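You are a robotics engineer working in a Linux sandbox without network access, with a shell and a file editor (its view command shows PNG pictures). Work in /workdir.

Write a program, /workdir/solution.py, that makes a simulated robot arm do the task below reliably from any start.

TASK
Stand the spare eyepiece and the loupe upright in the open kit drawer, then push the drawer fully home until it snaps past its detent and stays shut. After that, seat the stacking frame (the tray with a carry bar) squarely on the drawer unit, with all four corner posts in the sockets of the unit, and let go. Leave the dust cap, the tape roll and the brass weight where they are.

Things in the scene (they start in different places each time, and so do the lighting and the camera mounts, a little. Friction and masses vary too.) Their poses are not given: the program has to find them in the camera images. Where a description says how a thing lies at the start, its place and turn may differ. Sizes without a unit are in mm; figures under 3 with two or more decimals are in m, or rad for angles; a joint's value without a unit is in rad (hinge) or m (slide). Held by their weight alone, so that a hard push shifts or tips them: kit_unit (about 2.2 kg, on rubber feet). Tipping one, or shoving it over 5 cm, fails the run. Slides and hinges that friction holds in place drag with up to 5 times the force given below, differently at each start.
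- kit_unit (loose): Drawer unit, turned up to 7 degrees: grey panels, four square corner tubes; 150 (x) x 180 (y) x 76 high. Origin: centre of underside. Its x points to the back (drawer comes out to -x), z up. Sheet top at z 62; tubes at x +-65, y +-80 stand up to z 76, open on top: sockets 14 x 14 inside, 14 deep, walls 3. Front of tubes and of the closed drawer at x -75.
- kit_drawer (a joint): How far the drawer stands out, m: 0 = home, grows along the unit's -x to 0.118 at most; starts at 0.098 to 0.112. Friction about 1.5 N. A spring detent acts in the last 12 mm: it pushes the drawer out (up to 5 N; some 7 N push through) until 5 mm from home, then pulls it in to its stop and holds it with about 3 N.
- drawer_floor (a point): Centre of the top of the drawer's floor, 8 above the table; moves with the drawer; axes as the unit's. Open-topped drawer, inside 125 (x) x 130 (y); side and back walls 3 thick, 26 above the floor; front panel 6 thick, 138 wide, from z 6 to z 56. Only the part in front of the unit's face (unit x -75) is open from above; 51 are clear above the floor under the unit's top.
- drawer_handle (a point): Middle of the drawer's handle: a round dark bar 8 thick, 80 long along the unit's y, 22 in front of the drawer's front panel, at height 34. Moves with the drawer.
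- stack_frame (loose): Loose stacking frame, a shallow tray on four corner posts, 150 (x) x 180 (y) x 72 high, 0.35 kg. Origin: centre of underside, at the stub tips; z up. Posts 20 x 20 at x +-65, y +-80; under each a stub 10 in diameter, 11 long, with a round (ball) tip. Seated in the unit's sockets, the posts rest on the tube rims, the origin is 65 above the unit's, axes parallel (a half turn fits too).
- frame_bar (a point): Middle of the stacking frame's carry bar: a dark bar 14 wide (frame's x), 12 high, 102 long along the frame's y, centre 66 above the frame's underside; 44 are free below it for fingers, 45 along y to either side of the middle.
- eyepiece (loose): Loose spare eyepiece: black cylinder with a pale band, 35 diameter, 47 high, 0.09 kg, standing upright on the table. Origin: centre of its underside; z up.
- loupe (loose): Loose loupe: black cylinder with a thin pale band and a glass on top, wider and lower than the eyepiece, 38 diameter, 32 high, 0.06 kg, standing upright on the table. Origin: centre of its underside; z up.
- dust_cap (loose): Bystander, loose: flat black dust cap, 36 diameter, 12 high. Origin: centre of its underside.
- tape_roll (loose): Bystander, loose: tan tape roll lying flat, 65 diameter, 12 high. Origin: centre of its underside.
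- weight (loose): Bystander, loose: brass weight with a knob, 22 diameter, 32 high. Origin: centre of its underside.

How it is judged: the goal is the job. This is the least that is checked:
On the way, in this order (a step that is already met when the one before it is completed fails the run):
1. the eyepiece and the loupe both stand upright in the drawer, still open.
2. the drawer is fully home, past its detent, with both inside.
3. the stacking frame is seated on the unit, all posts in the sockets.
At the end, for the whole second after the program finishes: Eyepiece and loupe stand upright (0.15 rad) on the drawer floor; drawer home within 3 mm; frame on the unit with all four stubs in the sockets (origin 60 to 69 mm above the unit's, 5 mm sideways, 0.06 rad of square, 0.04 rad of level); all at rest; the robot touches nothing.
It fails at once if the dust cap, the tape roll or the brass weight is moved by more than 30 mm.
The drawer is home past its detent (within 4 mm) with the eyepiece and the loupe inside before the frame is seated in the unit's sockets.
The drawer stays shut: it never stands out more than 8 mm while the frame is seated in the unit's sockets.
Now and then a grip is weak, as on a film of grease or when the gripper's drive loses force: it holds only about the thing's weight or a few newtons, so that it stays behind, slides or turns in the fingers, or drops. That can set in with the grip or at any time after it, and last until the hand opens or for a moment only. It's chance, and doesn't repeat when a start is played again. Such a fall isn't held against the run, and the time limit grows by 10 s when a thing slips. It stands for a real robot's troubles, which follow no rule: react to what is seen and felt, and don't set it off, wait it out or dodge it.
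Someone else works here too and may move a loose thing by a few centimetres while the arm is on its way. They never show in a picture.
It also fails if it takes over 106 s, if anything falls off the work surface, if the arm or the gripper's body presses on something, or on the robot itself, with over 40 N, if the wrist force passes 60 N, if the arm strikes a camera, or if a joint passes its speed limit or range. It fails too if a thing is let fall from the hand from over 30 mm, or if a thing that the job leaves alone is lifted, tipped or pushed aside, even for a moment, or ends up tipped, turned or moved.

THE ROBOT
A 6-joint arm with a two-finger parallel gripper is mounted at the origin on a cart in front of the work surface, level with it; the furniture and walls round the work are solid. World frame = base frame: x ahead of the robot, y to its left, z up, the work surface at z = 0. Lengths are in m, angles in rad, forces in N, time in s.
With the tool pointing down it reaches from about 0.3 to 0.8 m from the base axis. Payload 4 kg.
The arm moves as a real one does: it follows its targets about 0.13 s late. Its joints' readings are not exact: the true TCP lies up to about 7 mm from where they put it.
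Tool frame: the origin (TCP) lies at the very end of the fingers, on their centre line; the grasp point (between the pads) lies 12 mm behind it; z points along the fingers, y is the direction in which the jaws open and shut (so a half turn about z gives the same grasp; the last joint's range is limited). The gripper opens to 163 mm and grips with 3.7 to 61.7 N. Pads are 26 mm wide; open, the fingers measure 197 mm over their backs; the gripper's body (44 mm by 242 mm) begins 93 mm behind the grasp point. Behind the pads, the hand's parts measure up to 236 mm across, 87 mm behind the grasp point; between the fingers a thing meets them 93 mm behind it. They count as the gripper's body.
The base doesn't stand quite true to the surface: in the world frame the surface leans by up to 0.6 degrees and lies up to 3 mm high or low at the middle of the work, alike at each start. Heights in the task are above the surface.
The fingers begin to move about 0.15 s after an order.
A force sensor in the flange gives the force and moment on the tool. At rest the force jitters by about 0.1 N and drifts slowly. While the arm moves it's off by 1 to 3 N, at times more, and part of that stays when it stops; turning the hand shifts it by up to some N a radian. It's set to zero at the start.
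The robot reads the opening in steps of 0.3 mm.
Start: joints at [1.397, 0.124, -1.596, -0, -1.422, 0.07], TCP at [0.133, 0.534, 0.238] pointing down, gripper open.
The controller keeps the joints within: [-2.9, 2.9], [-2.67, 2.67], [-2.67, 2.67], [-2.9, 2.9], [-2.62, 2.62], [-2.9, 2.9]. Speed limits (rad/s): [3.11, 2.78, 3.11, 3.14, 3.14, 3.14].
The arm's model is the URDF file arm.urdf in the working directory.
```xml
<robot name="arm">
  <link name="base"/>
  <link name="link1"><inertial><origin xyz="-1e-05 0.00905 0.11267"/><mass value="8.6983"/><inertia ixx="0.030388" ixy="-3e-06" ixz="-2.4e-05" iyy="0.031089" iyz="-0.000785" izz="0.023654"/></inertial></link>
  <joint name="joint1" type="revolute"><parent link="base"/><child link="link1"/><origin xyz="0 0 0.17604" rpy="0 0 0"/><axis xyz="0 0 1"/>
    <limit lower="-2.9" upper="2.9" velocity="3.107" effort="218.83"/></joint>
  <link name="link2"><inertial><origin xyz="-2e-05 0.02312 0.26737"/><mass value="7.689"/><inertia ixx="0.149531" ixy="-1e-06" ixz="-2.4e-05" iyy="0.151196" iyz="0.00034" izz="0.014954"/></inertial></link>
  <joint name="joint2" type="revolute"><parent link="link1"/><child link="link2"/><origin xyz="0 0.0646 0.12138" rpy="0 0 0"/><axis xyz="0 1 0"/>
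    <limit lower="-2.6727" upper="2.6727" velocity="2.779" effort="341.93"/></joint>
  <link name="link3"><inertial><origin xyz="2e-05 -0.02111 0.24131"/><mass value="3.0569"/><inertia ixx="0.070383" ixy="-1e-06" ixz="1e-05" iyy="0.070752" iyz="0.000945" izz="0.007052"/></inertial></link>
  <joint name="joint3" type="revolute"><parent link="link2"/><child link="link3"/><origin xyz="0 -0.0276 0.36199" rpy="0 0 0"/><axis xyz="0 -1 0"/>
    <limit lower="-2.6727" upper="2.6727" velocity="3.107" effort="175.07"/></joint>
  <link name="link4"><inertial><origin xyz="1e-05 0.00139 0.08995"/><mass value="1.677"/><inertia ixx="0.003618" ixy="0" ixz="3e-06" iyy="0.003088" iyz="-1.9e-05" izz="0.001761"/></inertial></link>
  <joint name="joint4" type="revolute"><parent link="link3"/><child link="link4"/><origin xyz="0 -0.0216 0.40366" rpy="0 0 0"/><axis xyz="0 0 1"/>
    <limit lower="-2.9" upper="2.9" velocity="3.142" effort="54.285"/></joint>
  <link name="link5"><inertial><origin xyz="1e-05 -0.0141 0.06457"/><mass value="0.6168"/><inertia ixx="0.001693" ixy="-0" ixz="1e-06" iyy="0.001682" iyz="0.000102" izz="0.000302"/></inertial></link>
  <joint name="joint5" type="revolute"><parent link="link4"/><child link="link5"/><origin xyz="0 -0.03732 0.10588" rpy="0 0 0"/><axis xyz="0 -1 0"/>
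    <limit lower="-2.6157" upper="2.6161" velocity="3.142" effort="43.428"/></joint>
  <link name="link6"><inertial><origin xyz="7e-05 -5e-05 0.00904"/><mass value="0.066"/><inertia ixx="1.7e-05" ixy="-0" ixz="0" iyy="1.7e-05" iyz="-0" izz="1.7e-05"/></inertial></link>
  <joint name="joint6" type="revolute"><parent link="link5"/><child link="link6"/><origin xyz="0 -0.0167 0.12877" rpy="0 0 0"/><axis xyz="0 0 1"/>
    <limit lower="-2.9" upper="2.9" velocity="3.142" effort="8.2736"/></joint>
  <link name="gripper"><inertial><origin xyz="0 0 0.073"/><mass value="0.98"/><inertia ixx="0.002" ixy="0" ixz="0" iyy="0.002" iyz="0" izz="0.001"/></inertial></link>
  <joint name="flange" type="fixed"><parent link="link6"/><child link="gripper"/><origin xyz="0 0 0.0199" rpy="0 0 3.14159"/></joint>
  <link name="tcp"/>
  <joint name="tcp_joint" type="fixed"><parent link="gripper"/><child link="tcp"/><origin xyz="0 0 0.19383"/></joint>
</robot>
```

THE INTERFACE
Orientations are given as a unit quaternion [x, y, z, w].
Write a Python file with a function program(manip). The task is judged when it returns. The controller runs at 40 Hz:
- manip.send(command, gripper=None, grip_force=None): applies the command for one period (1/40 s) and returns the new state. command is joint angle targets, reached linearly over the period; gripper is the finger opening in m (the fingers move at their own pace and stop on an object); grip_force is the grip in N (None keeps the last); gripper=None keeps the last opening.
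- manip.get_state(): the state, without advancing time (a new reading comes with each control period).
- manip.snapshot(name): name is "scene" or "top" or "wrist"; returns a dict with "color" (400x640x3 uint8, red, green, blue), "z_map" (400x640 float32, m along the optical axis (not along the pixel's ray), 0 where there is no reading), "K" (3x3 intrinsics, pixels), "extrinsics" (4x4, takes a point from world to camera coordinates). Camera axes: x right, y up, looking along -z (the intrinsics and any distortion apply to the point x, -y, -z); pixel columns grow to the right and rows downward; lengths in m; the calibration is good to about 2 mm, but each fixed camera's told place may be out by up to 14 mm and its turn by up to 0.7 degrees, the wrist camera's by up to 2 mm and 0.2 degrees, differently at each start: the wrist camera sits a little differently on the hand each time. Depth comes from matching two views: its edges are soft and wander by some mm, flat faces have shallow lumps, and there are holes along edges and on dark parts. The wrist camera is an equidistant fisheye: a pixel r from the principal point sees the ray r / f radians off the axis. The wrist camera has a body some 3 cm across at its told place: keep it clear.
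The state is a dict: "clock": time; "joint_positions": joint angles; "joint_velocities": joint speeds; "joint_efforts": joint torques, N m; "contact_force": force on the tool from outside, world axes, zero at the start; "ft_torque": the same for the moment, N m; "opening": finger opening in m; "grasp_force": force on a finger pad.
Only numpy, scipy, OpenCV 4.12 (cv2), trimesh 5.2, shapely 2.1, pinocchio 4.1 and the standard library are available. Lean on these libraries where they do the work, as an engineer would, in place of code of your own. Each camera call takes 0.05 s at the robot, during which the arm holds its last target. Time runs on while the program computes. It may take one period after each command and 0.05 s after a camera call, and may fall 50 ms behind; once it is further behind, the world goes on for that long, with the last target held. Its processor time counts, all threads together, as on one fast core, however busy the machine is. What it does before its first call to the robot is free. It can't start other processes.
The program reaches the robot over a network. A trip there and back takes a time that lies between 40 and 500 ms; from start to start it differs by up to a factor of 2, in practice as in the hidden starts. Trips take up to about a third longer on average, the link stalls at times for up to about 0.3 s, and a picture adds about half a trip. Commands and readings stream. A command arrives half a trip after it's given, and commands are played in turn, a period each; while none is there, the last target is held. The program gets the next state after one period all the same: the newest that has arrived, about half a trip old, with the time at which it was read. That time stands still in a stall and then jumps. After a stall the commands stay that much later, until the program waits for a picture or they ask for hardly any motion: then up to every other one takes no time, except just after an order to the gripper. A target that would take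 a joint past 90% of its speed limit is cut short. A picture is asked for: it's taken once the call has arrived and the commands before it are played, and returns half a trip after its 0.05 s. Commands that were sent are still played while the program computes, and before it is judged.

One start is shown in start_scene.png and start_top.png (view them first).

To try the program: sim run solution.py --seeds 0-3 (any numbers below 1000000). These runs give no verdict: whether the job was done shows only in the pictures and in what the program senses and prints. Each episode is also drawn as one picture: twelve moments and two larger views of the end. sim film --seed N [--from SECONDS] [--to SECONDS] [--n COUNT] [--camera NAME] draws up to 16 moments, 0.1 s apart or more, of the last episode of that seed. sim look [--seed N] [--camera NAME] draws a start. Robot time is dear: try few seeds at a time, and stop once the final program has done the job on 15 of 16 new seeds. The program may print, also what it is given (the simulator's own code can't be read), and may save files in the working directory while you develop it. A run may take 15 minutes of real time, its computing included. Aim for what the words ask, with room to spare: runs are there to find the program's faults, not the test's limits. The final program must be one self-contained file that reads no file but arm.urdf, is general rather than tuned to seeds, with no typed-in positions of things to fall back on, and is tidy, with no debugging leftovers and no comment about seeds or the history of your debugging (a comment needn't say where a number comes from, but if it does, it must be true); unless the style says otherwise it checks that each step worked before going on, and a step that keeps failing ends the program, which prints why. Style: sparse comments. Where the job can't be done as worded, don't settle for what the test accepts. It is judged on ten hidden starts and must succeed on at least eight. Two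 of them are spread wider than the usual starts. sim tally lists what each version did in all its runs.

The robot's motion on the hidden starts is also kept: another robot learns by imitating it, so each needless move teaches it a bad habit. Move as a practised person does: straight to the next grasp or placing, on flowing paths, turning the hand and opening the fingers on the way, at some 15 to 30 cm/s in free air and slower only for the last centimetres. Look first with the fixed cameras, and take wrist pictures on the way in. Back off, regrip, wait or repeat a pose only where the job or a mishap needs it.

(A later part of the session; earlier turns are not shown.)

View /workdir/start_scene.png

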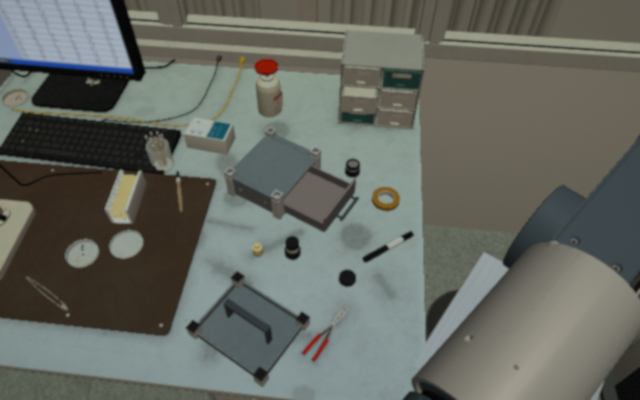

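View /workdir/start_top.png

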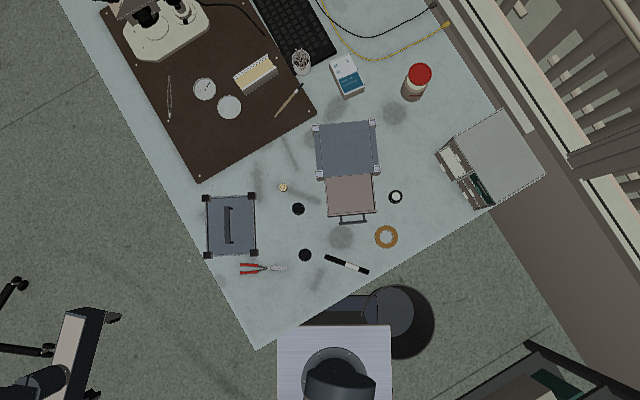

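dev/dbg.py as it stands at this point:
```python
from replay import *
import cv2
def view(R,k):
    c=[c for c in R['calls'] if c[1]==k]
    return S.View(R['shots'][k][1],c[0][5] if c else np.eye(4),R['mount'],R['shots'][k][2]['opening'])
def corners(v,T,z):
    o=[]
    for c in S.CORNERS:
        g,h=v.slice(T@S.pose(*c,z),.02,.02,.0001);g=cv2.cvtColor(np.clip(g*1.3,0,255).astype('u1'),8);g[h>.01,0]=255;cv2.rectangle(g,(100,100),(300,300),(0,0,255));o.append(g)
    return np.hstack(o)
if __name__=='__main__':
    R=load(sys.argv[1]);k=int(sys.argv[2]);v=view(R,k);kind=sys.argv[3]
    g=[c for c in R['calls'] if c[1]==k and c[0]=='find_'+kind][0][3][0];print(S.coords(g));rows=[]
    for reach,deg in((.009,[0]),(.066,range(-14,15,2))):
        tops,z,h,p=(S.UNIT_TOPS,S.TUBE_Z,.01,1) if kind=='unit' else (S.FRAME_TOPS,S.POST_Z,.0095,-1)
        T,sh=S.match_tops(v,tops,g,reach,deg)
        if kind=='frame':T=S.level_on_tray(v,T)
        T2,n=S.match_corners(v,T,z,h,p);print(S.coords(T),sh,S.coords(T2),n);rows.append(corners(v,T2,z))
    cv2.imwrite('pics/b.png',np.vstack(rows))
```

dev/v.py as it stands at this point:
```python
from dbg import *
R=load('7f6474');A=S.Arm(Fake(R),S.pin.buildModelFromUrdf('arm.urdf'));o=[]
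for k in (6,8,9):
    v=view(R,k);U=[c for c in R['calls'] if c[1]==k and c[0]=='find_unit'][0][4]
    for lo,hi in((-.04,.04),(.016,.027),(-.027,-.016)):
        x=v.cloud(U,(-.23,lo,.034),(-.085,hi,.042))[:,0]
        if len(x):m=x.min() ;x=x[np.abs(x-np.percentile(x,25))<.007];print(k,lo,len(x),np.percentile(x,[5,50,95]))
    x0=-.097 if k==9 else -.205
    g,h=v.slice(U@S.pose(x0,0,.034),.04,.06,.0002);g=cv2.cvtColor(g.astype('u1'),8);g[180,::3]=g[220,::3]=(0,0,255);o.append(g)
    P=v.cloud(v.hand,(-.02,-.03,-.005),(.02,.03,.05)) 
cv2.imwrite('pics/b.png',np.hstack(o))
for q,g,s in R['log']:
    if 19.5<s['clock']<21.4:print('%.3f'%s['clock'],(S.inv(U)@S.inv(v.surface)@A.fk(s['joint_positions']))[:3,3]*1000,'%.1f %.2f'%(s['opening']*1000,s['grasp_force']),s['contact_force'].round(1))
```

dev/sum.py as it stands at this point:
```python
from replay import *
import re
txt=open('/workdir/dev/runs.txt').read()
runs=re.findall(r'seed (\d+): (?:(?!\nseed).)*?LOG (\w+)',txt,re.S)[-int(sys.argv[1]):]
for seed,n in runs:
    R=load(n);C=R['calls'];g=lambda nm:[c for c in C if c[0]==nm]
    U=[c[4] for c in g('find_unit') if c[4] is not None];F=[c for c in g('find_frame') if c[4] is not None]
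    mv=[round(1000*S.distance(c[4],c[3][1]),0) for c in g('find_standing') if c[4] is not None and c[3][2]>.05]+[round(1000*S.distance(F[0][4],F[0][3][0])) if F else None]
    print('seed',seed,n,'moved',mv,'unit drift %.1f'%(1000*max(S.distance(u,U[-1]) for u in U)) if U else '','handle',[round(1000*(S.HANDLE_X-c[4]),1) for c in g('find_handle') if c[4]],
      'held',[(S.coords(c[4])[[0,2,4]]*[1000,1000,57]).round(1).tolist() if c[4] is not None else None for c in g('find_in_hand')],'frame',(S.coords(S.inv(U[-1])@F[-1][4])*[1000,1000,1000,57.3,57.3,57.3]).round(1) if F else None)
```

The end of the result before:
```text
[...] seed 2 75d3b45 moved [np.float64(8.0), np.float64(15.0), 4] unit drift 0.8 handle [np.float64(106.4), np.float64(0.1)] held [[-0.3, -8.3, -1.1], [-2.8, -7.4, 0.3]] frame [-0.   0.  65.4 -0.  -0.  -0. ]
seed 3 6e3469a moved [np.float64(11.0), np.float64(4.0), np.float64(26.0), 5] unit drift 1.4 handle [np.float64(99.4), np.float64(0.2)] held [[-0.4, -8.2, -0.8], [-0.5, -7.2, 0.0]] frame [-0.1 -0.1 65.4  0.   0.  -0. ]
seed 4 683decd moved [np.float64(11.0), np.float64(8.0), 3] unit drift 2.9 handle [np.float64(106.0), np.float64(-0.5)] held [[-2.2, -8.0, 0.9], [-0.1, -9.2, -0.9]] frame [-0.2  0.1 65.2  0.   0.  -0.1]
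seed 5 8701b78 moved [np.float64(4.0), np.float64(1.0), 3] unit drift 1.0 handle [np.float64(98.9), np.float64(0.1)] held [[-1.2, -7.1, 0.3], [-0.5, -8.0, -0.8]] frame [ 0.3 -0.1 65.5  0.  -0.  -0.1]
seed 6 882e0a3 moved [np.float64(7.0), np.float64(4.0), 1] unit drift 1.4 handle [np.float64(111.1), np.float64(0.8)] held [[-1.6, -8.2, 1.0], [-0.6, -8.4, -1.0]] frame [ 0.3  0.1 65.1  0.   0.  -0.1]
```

```bash
cd /workdir; python3 dev/rep.py 75d3b45 | tail -9; cp pics/b.png pics/c.png; python3 dev/rep.py 683decd | grep unit; python3 dev/rep.py 673bef5
```

View /workdir/pics/a.png

View /workdir/pics/b.png

View /workdir/pics/c.png

```text
9 22.7 find_unit  [ 0.6767 -0.1681  0.     -0.1048  0.      0.    ]
9 22.7 find_ridge  -0.09657920897006989
9 22.7 find_handle  -0.09714990005493164
10 25.4 find_frame  [ 0.4738  0.2063 -0.0001 -0.1417  0.0003 -0.0005]
11 29.3 find_frame  [ 0.4722  0.2059 -0.0001 -0.1437 -0.0007 -0.0008]
12 33.9 find_frame  [ 0.6021 -0.157   0.0942 -0.1086 -0.0041  0.0073]
12 33.9 find_unit  [ 0.6766 -0.1685  0.     -0.1042  0.      0.    ]
13 36.3 find_frame  [ 0.6766 -0.1685  0.0654 -0.1046 -0.0003 -0.0001]
path dev when z<.05: max 4.4; overall 5.6
2 3.4 find_unit  None
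3 7.4 find_unit  [ 0.6658 -0.1207  0.     -0.1035  0.      0.    ]
5 11.4 find_unit  [ 0.6639 -0.1234  0.     -0.1037  0.      0.    ]
6 15.4 find_unit  [ 0.6654 -0.1213  0.     -0.1031  0.      0.    ]
8 18.9 find_unit  [ 0.6655 -0.1207  0.     -0.1031  0.      0.    ]
9 21.6 find_unit  [ 0.6656 -0.1209  0.     -0.1051  0.      0.    ]
11 29.2 find_unit  [ 0.6654 -0.1209  0.     -0.1037  0.      0.    ]
mount [ 0.0686 -0.0182  0.174 ]
2 4.1 find_unit  None
2 4.1 find_standing eyepiece [ 0.5689  0.0261  0.     -0.     -0.      0.    ]
3 7.7 find_in_hand eyepiece [-0.0018  0.     -0.008   0.      0.0025  0.    ]
3 7.7 find_unit  [ 0.6651 -0.1555  0.      0.1021 -0.      0.    ]
3 7.7 find_ridge  -0.172304205596447
4 9.6 find_standing eyepiece [ 0.5393 -0.1378  0.008   1.6729 -0.      0.    ]
5 11.6 find_unit  [ 0.664  -0.1536  0.      0.1021 -0.      0.    ]
5 11.6 find_standing loupe [ 0.3862 -0.1948  0.      0.     -0.      0.    ]
6 15.0 find_in_hand loupe [-0.0011  0.     -0.0085  0.     -0.0245 -0.    ]
6 15.0 find_unit  [ 0.6649 -0.1557  0.      0.1043 -0.      0.    ]
6 15.0 find_ridge  -0.1724257618188858
7 16.8 find_standing loupe [ 0.5451 -0.1962  0.008   1.6751 -0.      0.    ]
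8 18.6 find_unit  [ 0.6649 -0.1555  0.      0.1043 -0.      0.    ]
8 18.6 find_ridge  -0.19908486306667328
8 18.6 find_handle  -0.19883941529989244
8 18.6 find_standing eyepiece [ 0.5371 -0.1394  0.008   0.1043 -0.      0.    ]
8 18.6 find_standing loupe [ 0.5434 -0.1961  0.008   0.1043 -0.      0.    ]
9 21.3 find_unit  [ 0.665  -0.1555  0.      0.1019 -0.      0.    ]
9 21.3 find_ridge  -0.09718801081180573
9 21.3 find_handle  -0.09842341057360172
10 24.1 find_frame  [ 0.5081  0.2301 -0.0002 -1.0787  0.0005  0.0004]
11 28.8 find_frame  [ 0.5889 -0.156   0.0899  0.0877 -0.001   0.0165]
11 28.8 find_unit  [ 0.665  -0.1553  0.      0.1043 -0.      0.    ]
12 31.2 find_frame  [ 0.6639 -0.1555  0.0652  0.1037  0.0009 -0.0008]
path dev when z<.05: max 4.8; overall 4.9
```

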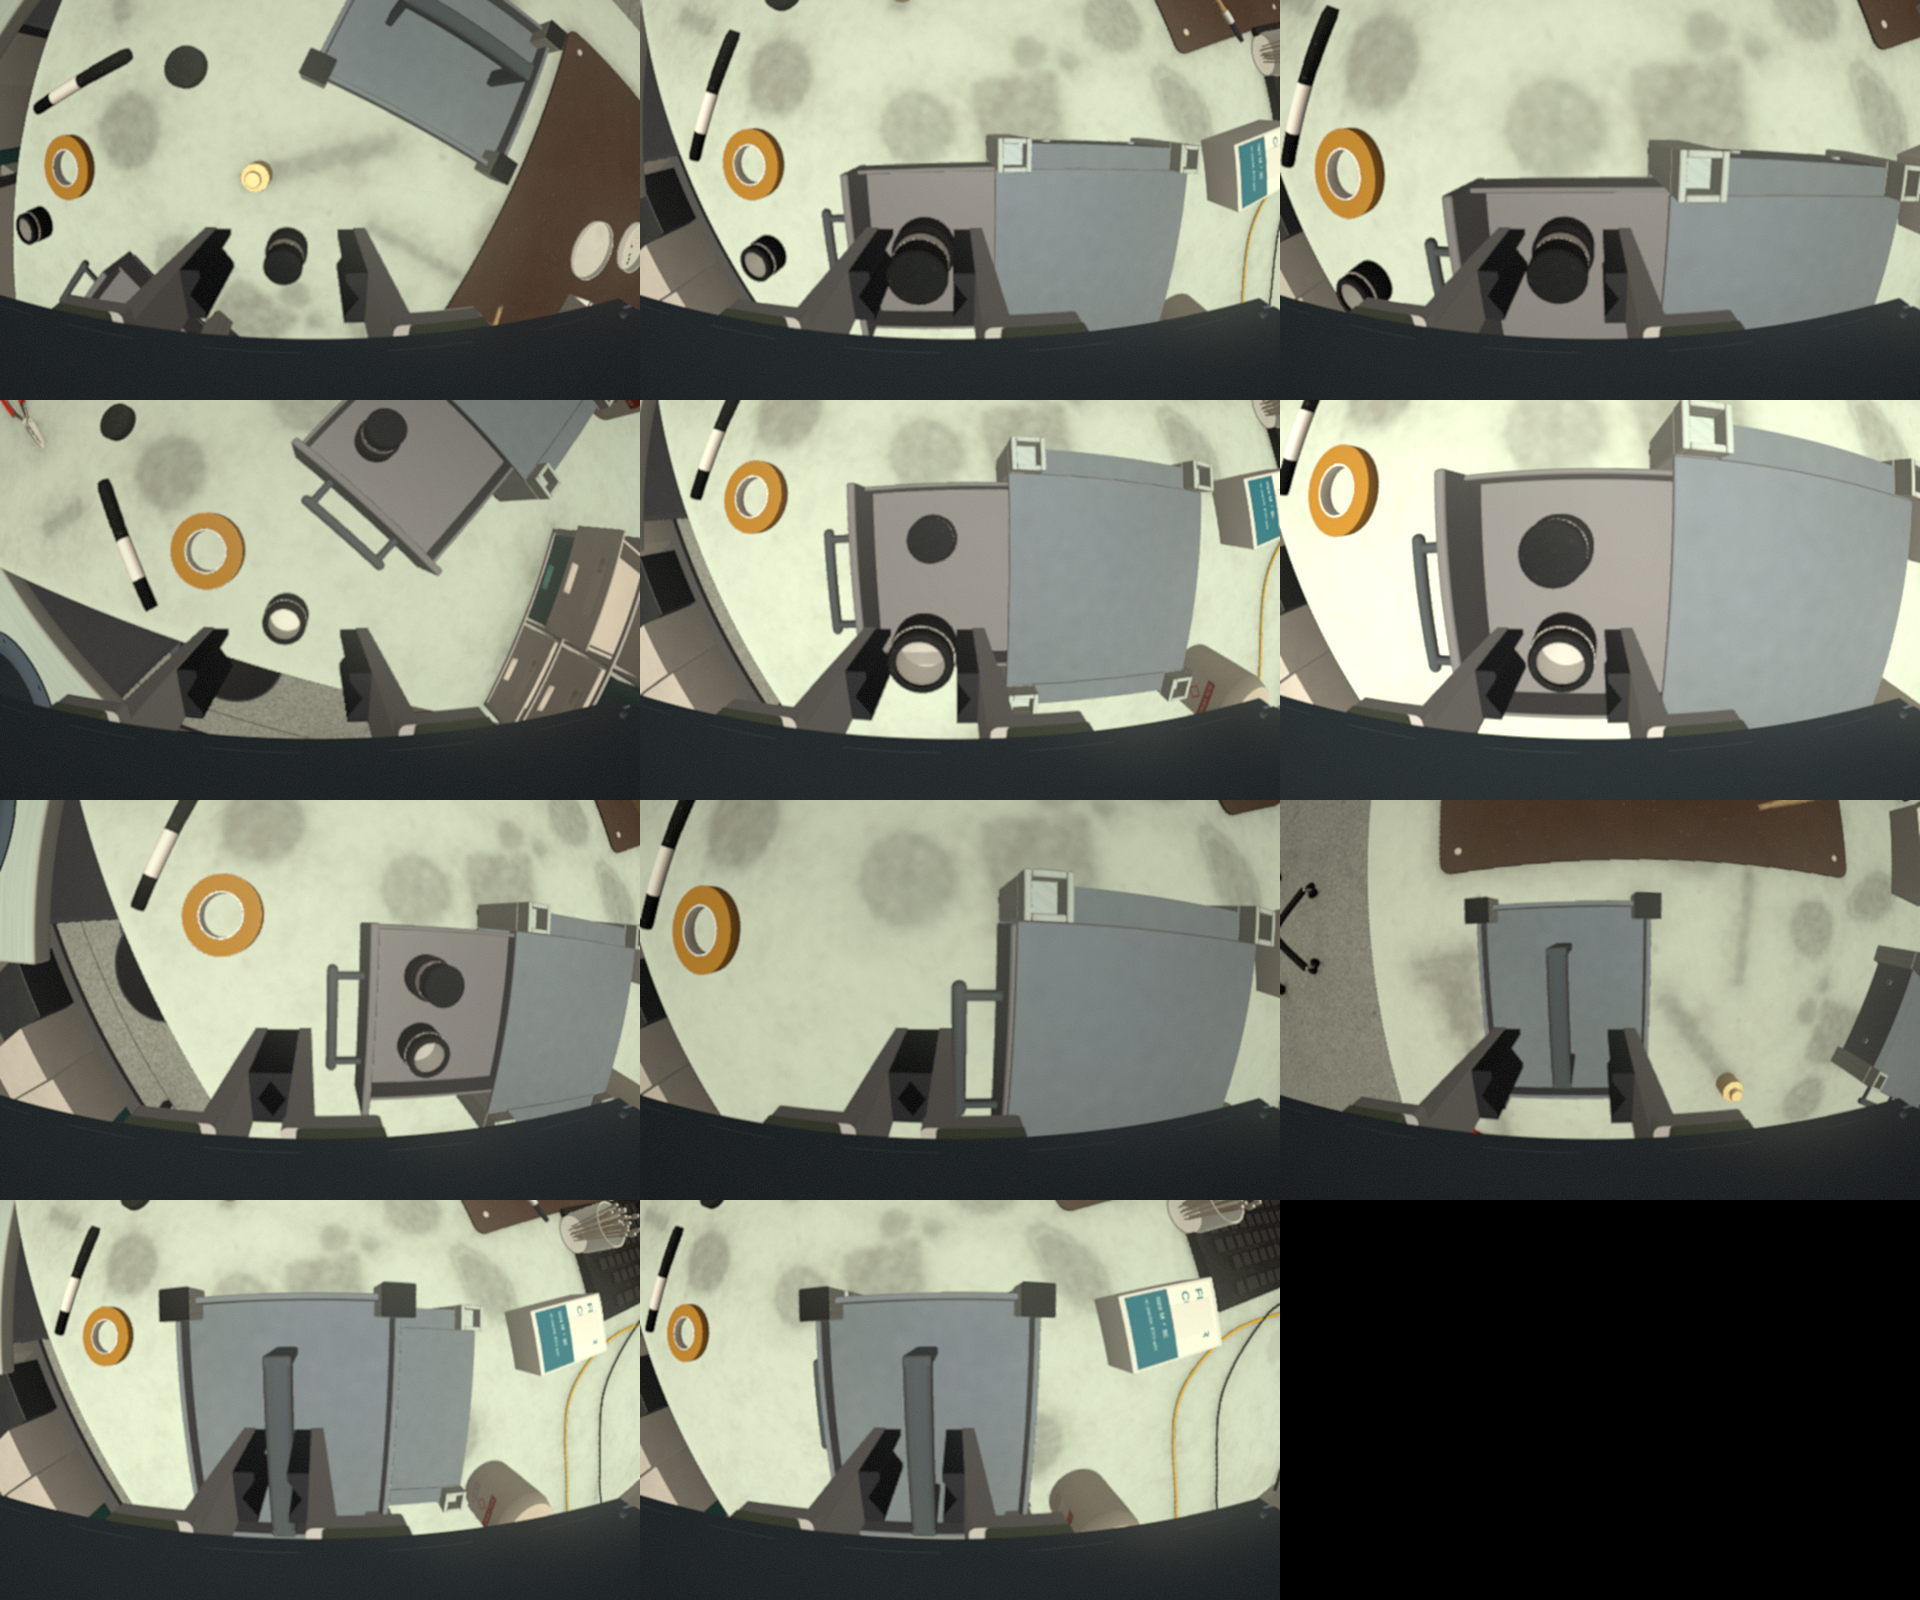

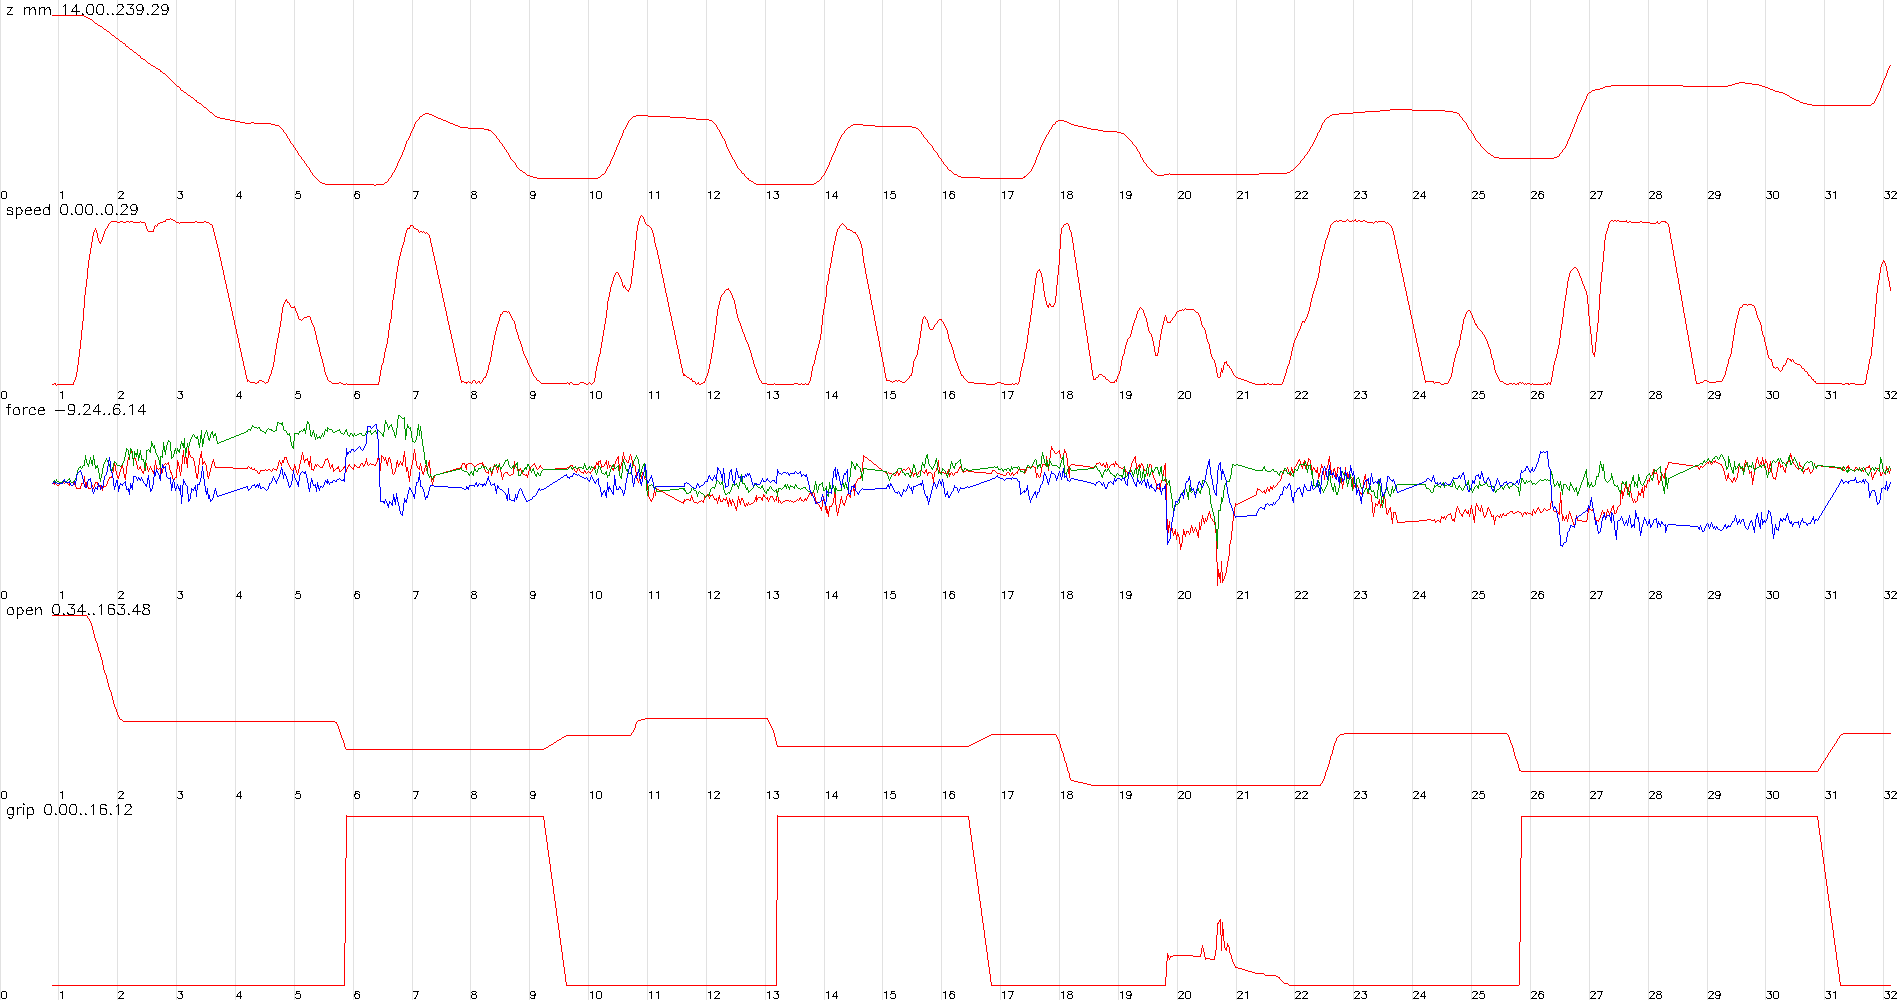

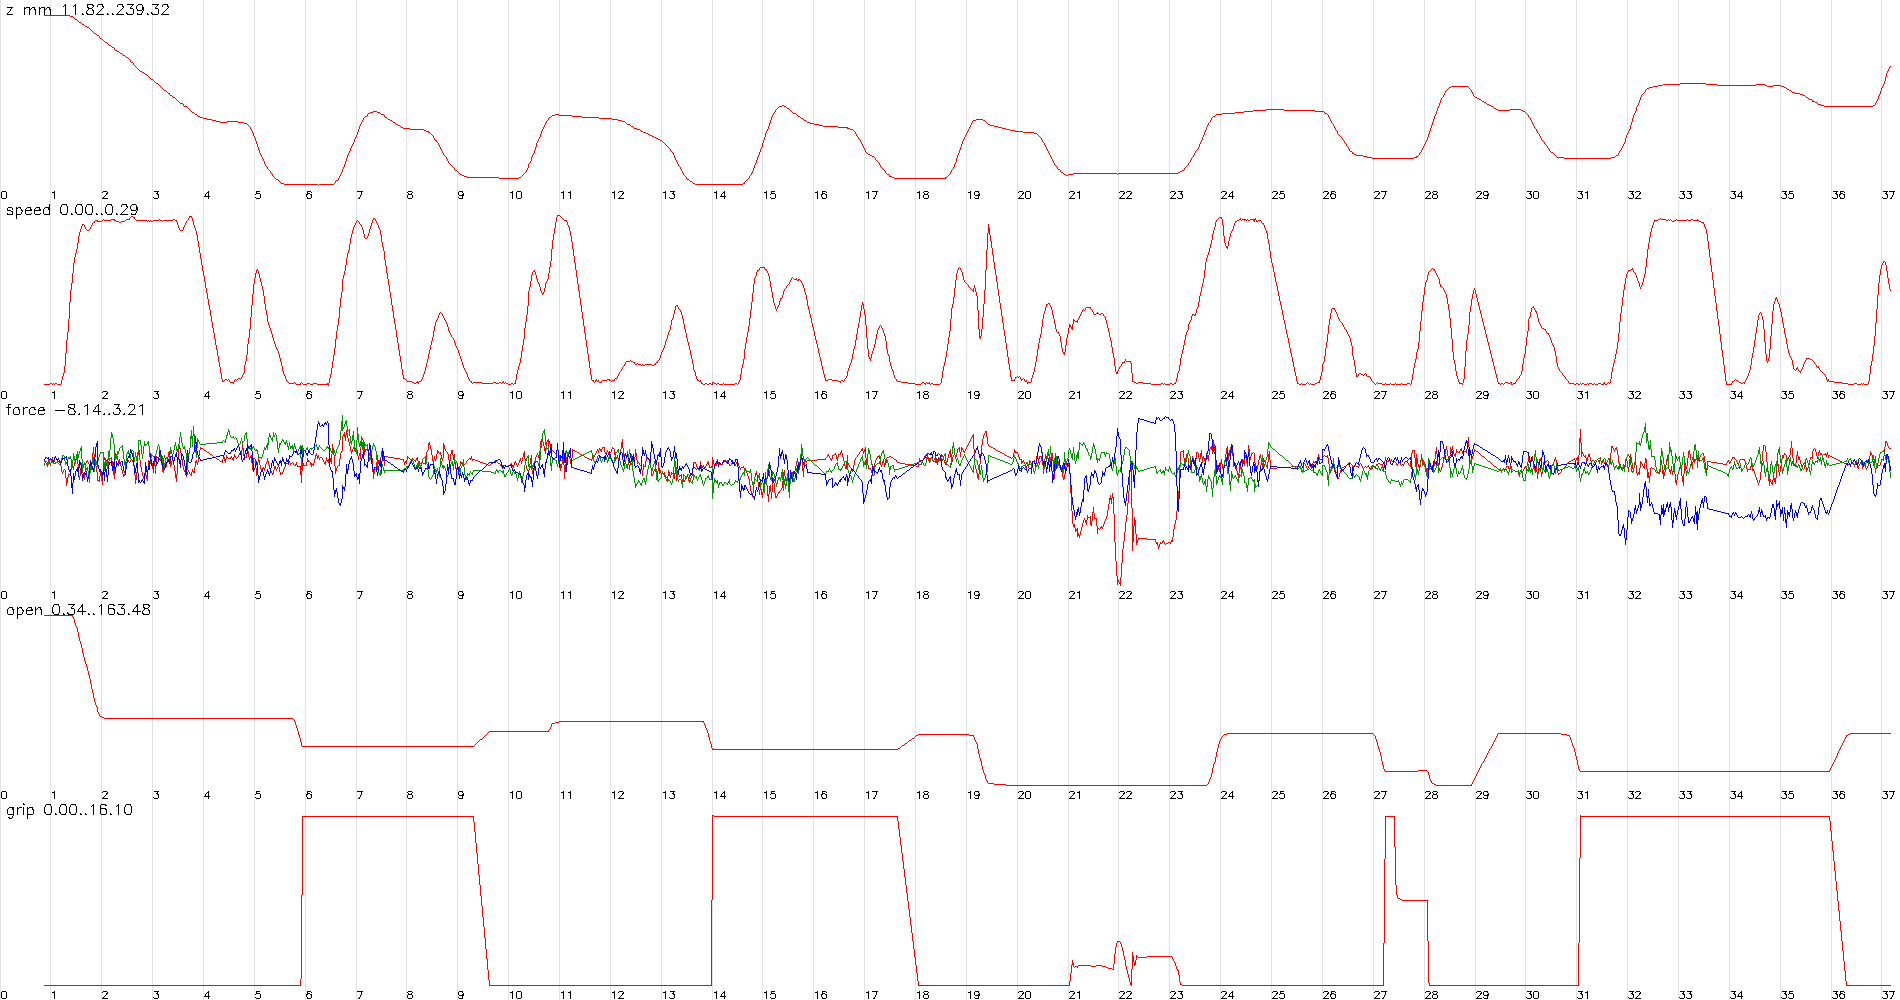

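```bash
cd /workdir; cat > dev/margin.py <<'E'
from dbg import *
import re
txt=open('/workdir/dev/runs.txt').read()
runs=re.findall(r'seed (\d+): (?:(?!\nseed).)*?LOG (\w+)',txt,re.S)[-int(sys.argv[1]):]
pk=S.peak;rec=[]
def p(s):
    r=pk(s);rec.append(r);return r
rows=[]
for seed,n in runs:
    R=load(n);print('seed',seed)
    for c in R['calls']:
        if c[0] in('find_unit','find_frame') and c[4] is not None:
            v=view(R,c[1]);a=(S.TUBE_Z,.01,1) if c[0]=='find_unit' else (S.POST_Z,.0095,-1)
            rec.clear();S.peak=p;T,k=S.match_corners(v,c[4],*a);S.peak=pk
            print('  ',c[1],c[0],k,[(round(r[1],2),round(float(np.linalg.norm(r[0])*.4),1)) for r in rec if np.abs(r[0]).max()<6],'share %.2f'%S.match_tops(v,S.UNIT_TOPS if a[2]>0 else S.FRAME_TOPS,c[4],0,[0])[1])
            if c[1]==len(R['shots'])-2:rows.append(cv2.resize(corners(v,c[4],a[0]),None,fx=.55,fy=.55))
    A=S.Arm(Fake(R),S.pin.buildModelFromUrdf('arm.urdf'))
    print('   yaw at pictures',[int(np.degrees(S.coords(A.fk(s['joint_positions']))[3])) for _,_,s in R['shots']],'at grips',[int(np.degrees(S.coords(A.fk(b[0]))[3])) for a,b in zip(R['log'],R['log'][1:]) if a[1]>0 and b[1]==0])
cv2.imwrite('pics/a.png',np.vstack([np.hstack(rows[i:i+2]) for i in range(0,len(rows)-1,2)]))
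E
python3 dev/margin.py 6; cat > dev/v.py <<'E'
from dbg import *
R=load('673bef5');A=S.Arm(Fake(R),S.pin.buildModelFromUrdf('arm.urdf'))
P=np.array([A.fk(q)[:3,3] for q,g,s in R['log']]);t=np.array([s['clock'] for q,g,s in R['log']]);v=np.linalg.norm(np.diff(P,axis=0),axis=1)*40
k=(t[1:]>25.8)&(t[1:]<27.5);print(v[k].round(2),np.diff(t)[k].round(2))
E
python3 dev/v.py
```

View /workdir/pics/a.png

```text
seed 1
   3 find_unit 2 [(0.18, 0.2), (0.01, 1.6), (0.28, 0.2)] share 0.59
   5 find_unit 1 [(0.07, 1.4), (0.2, 0.0)] share 0.21
   6 find_unit 3 [(0.23, 0.2), (0.26, 0.5), (0.17, 0.8), (0.26, 0.4)] share 0.82
   8 find_unit 1 [(0.08, 1.2), (0.07, 1.7), (0.11, 0.8), (0.21, 0.0)] share 0.74
   9 find_unit 2 [(0.29, 0.3), (0.27, 0.3)] share 0.57
   10 find_frame 2 [(0.42, 0.8), (0.55, 0.7)] share 0.58
   11 find_frame 2 [(0.46, 0.7), (0.67, 0.7)] share 0.42
   11 find_unit 2 [(0.14, 0.4), (0.19, 0.4)] share 0.36
   12 find_frame 2 [(0.48, 0.7), (0.6, 0.7)] share 0.48
   yaw at pictures [76, 76, 143, 94, 95, 46, 95, 95, 96, 95, 27, 95, 95] at grips [143, 45, 95, 28]
seed 2
   3 find_unit 2 [(0.27, 0.1), (0.28, 0.1)] share 0.58
   5 find_unit 2 [(0.22, 0.7), (0.21, 0.1), (0.26, 0.1)] share 0.78
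   6 find_unit 3 [(0.46, 0.3), (0.17, 0.1), (0.27, 0.0), (0.36, 0.2)] share 0.83
   8 find_unit 1 [(0.02, 1.6), (0.25, 0.0)] share 0.72
   9 find_unit 2 [(0.41, 0.1), (0.33, 0.1)] share 0.57
   10 find_frame 2 [(0.67, 0.7), (0.22, 2.3), (0.67, 0.7)] share 0.57
   11 find_frame 2 [(0.67, 0.7), (0.18, 1.6), (0.65, 0.7)] share 0.58
   12 find_frame 2 [(0.74, 0.6), (0.07, 2.3), (0.82, 0.6)] share 0.42
   12 find_unit 2 [(0.17, 0.2), (0.15, 0.2)] share 0.36
   13 find_frame 2 [(0.77, 0.6), (0.05, 2.3), (0.74, 0.6)] share 0.47
   yaw at pictures [76, 76, 135, 86, 84, 104, 83, 84, 83, 84, 80, 81, 84, 84] at grips [136, 24, 84, 81, 81]
seed 3
   4 find_unit 2 [(0.42, 0.3), (0.33, 0.3)] share 0.57
   6 find_unit 2 [(0.16, 0.2), (0.29, 0.2)] share 0.46
   7 find_unit 3 [(0.45, 0.3), (0.19, 0.1), (0.12, 0.3), (0.31, 0.2)] share 0.83
   9 find_unit 1 [(0.16, 0.5), (0.24, 0.0)] share 0.71
   10 find_unit 2 [(0.51, 0.3), (0.29, 0.3)] share 0.56
   11 find_frame 2 [(0.47, 0.7), (0.53, 0.6)] share 0.58
   12 find_frame 2 [(0.51, 0.7), (0.69, 0.5)] share 0.41
   12 find_unit 2 [(0.3, 0.1), (0.17, 0.3)] share 0.36
   13 find_frame 2 [(0.46, 0.7), (0.67, 0.6)] share 0.46
   yaw at pictures [76, 76, 129, 129, 90, 90, 90, 90, 90, 90, 90, 36, 90, 90] at grips [129, 130, 50, 90, 38]
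seed 4
   3 find_unit 2 [(0.33, 0.1), (0.33, 0.1)] share 0.57
   5 find_unit 3 [(0.12, 0.4), (0.16, 0.4), (0.27, 0.2)] share 0.71
   6 find_unit 3 [(0.3, 0.3), (0.28, 0.5), (0.13, 0.7), (0.32, 0.3)] share 0.80
   8 find_unit 1 [(0.14, 0.6), (0.23, 0.0)] share 0.70
   9 find_unit 2 [(0.4, 0.2), (0.31, 0.2)] share 0.55
   10 find_frame 2 [(0.47, 0.8), (0.24, 1.8), (0.51, 0.7)] share 0.58
   11 find_frame 2 [(0.54, 0.8), (0.03, 2.9), (0.74, 0.8)] share 0.41
   11 find_unit 2 [(0.21, 0.2), (0.2, 0.2)] share 0.35
   12 find_frame 2 [(0.52, 0.7), (0.72, 0.7)] share 0.45
   yaw at pictures [76, 76, 75, 81, 84, 103, 84, 84, 84, 84, 27, 83, 84] at grips [76, 114, 84, 31]
seed 5
   3 find_unit 2 [(0.25, 0.0), (0.41, 0.0)] share 0.55
   5 find_unit 2 [(0.25, 0.0), (0.27, 0.0)] share 0.59
   6 find_unit 3 [(0.28, 0.1), (0.23, 0.0), (0.09, 0.7), (0.34, 0.0)] share 0.83
   8 find_unit 1 [(0.12, 0.2), (0.29, 0.0)] share 0.70
   9 find_unit 2 [(0.34, 0.1), (0.36, 0.1)] share 0.55
   10 find_frame 2 [(0.42, 0.5), (0.3, 1.1), (0.44, 0.5)] share 0.59
   11 find_frame 2 [(0.53, 0.5), (0.65, 0.5)] share 0.41
   11 find_unit 2 [(0.21, 0.0), (0.19, 0.0)] share 0.35
   12 find_frame 2 [(0.55, 0.5), (0.68, 0.5)] share 0.45
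   yaw at pictures [76, 76, 115, 86, 86, 76, 86, 86, 86, 86, 108, 86, 86] at grips [115, 76, 86, 112]
seed 6
   3 find_unit 2 [(0.23, 0.4), (0.33, 0.4)] share 0.57
   5 find_unit 2 [(0.23, 0.4), (0.26, 0.5)] share 0.37
   6 find_unit 3 [(0.23, 0.4), (0.22, 0.7), (0.26, 1.3), (0.31, 0.7)] share 0.82
   8 find_unit 1 [(0.1, 1.0), (0.13, 1.1), (0.25, 0.0)] share 0.72
   9 find_unit 0 [(0.31, 0.0)] share 0.56
   10 find_frame 2 [(0.54, 1.0), (0.66, 1.0)] share 0.55
   11 find_frame 2 [(0.51, 0.9), (0.15, 2.3), (0.81, 1.0)] share 0.40
   11 find_unit 2 [(0.21, 0.5), (0.22, 0.5)] share 0.35
   12 find_frame 2 [(0.56, 0.9), (0.82, 0.9)] share 0.49
   yaw at pictures [76, 76, 90, 89, 87, 58, 87, 88, 88, 88, 125, 88, 88] at grips [90, 68, 88, 120]
[0.   0.   0.   0.   0.   0.   0.   0.01 0.01 0.02 0.03 0.04 0.05 0.06 0.07 0.08 0.09 0.11 0.12 0.13 0.14 0.15 0.16 0.17 0.18 0.19 0.19 0.2  0.2  0.19 0.19 0.18 0.17
 0.16 0.16 0.17 0.18 0.2  0.22 0.24 0.25 0.26 0.27 0.28 0.28 0.28 0.28 0.28 0.28 0.28 0.28 0.28 0.28 0.28 0.28 0.28 0.28 0.28 0.28 0.28 0.28 0.28 0.28 0.28 0.28 0.28
 0.28 0.28] [0.03 0.02 0.03 0.02 0.02 0.02 0.01 0.02 0.04 0.03 0.01 0.02 0.03 0.06 0.02 0.03 0.02 0.03 0.02 0.02 0.02 0.03 0.02 0.03 0.02 0.03 0.02 0.03 0.02 0.02 0.03 0.02 0.02
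 0.02 0.   0.03 0.02 0.07 0.02 0.03 0.   0.   0.   0.   0.   0.15 0.02 0.03 0.02 0.03 0.02 0.03 0.02 0.02 0.02 0.04 0.02 0.02 0.02 0.03 0.02 0.04 0.02 0.01 0.03 0.02
 0.03 0.02]
```

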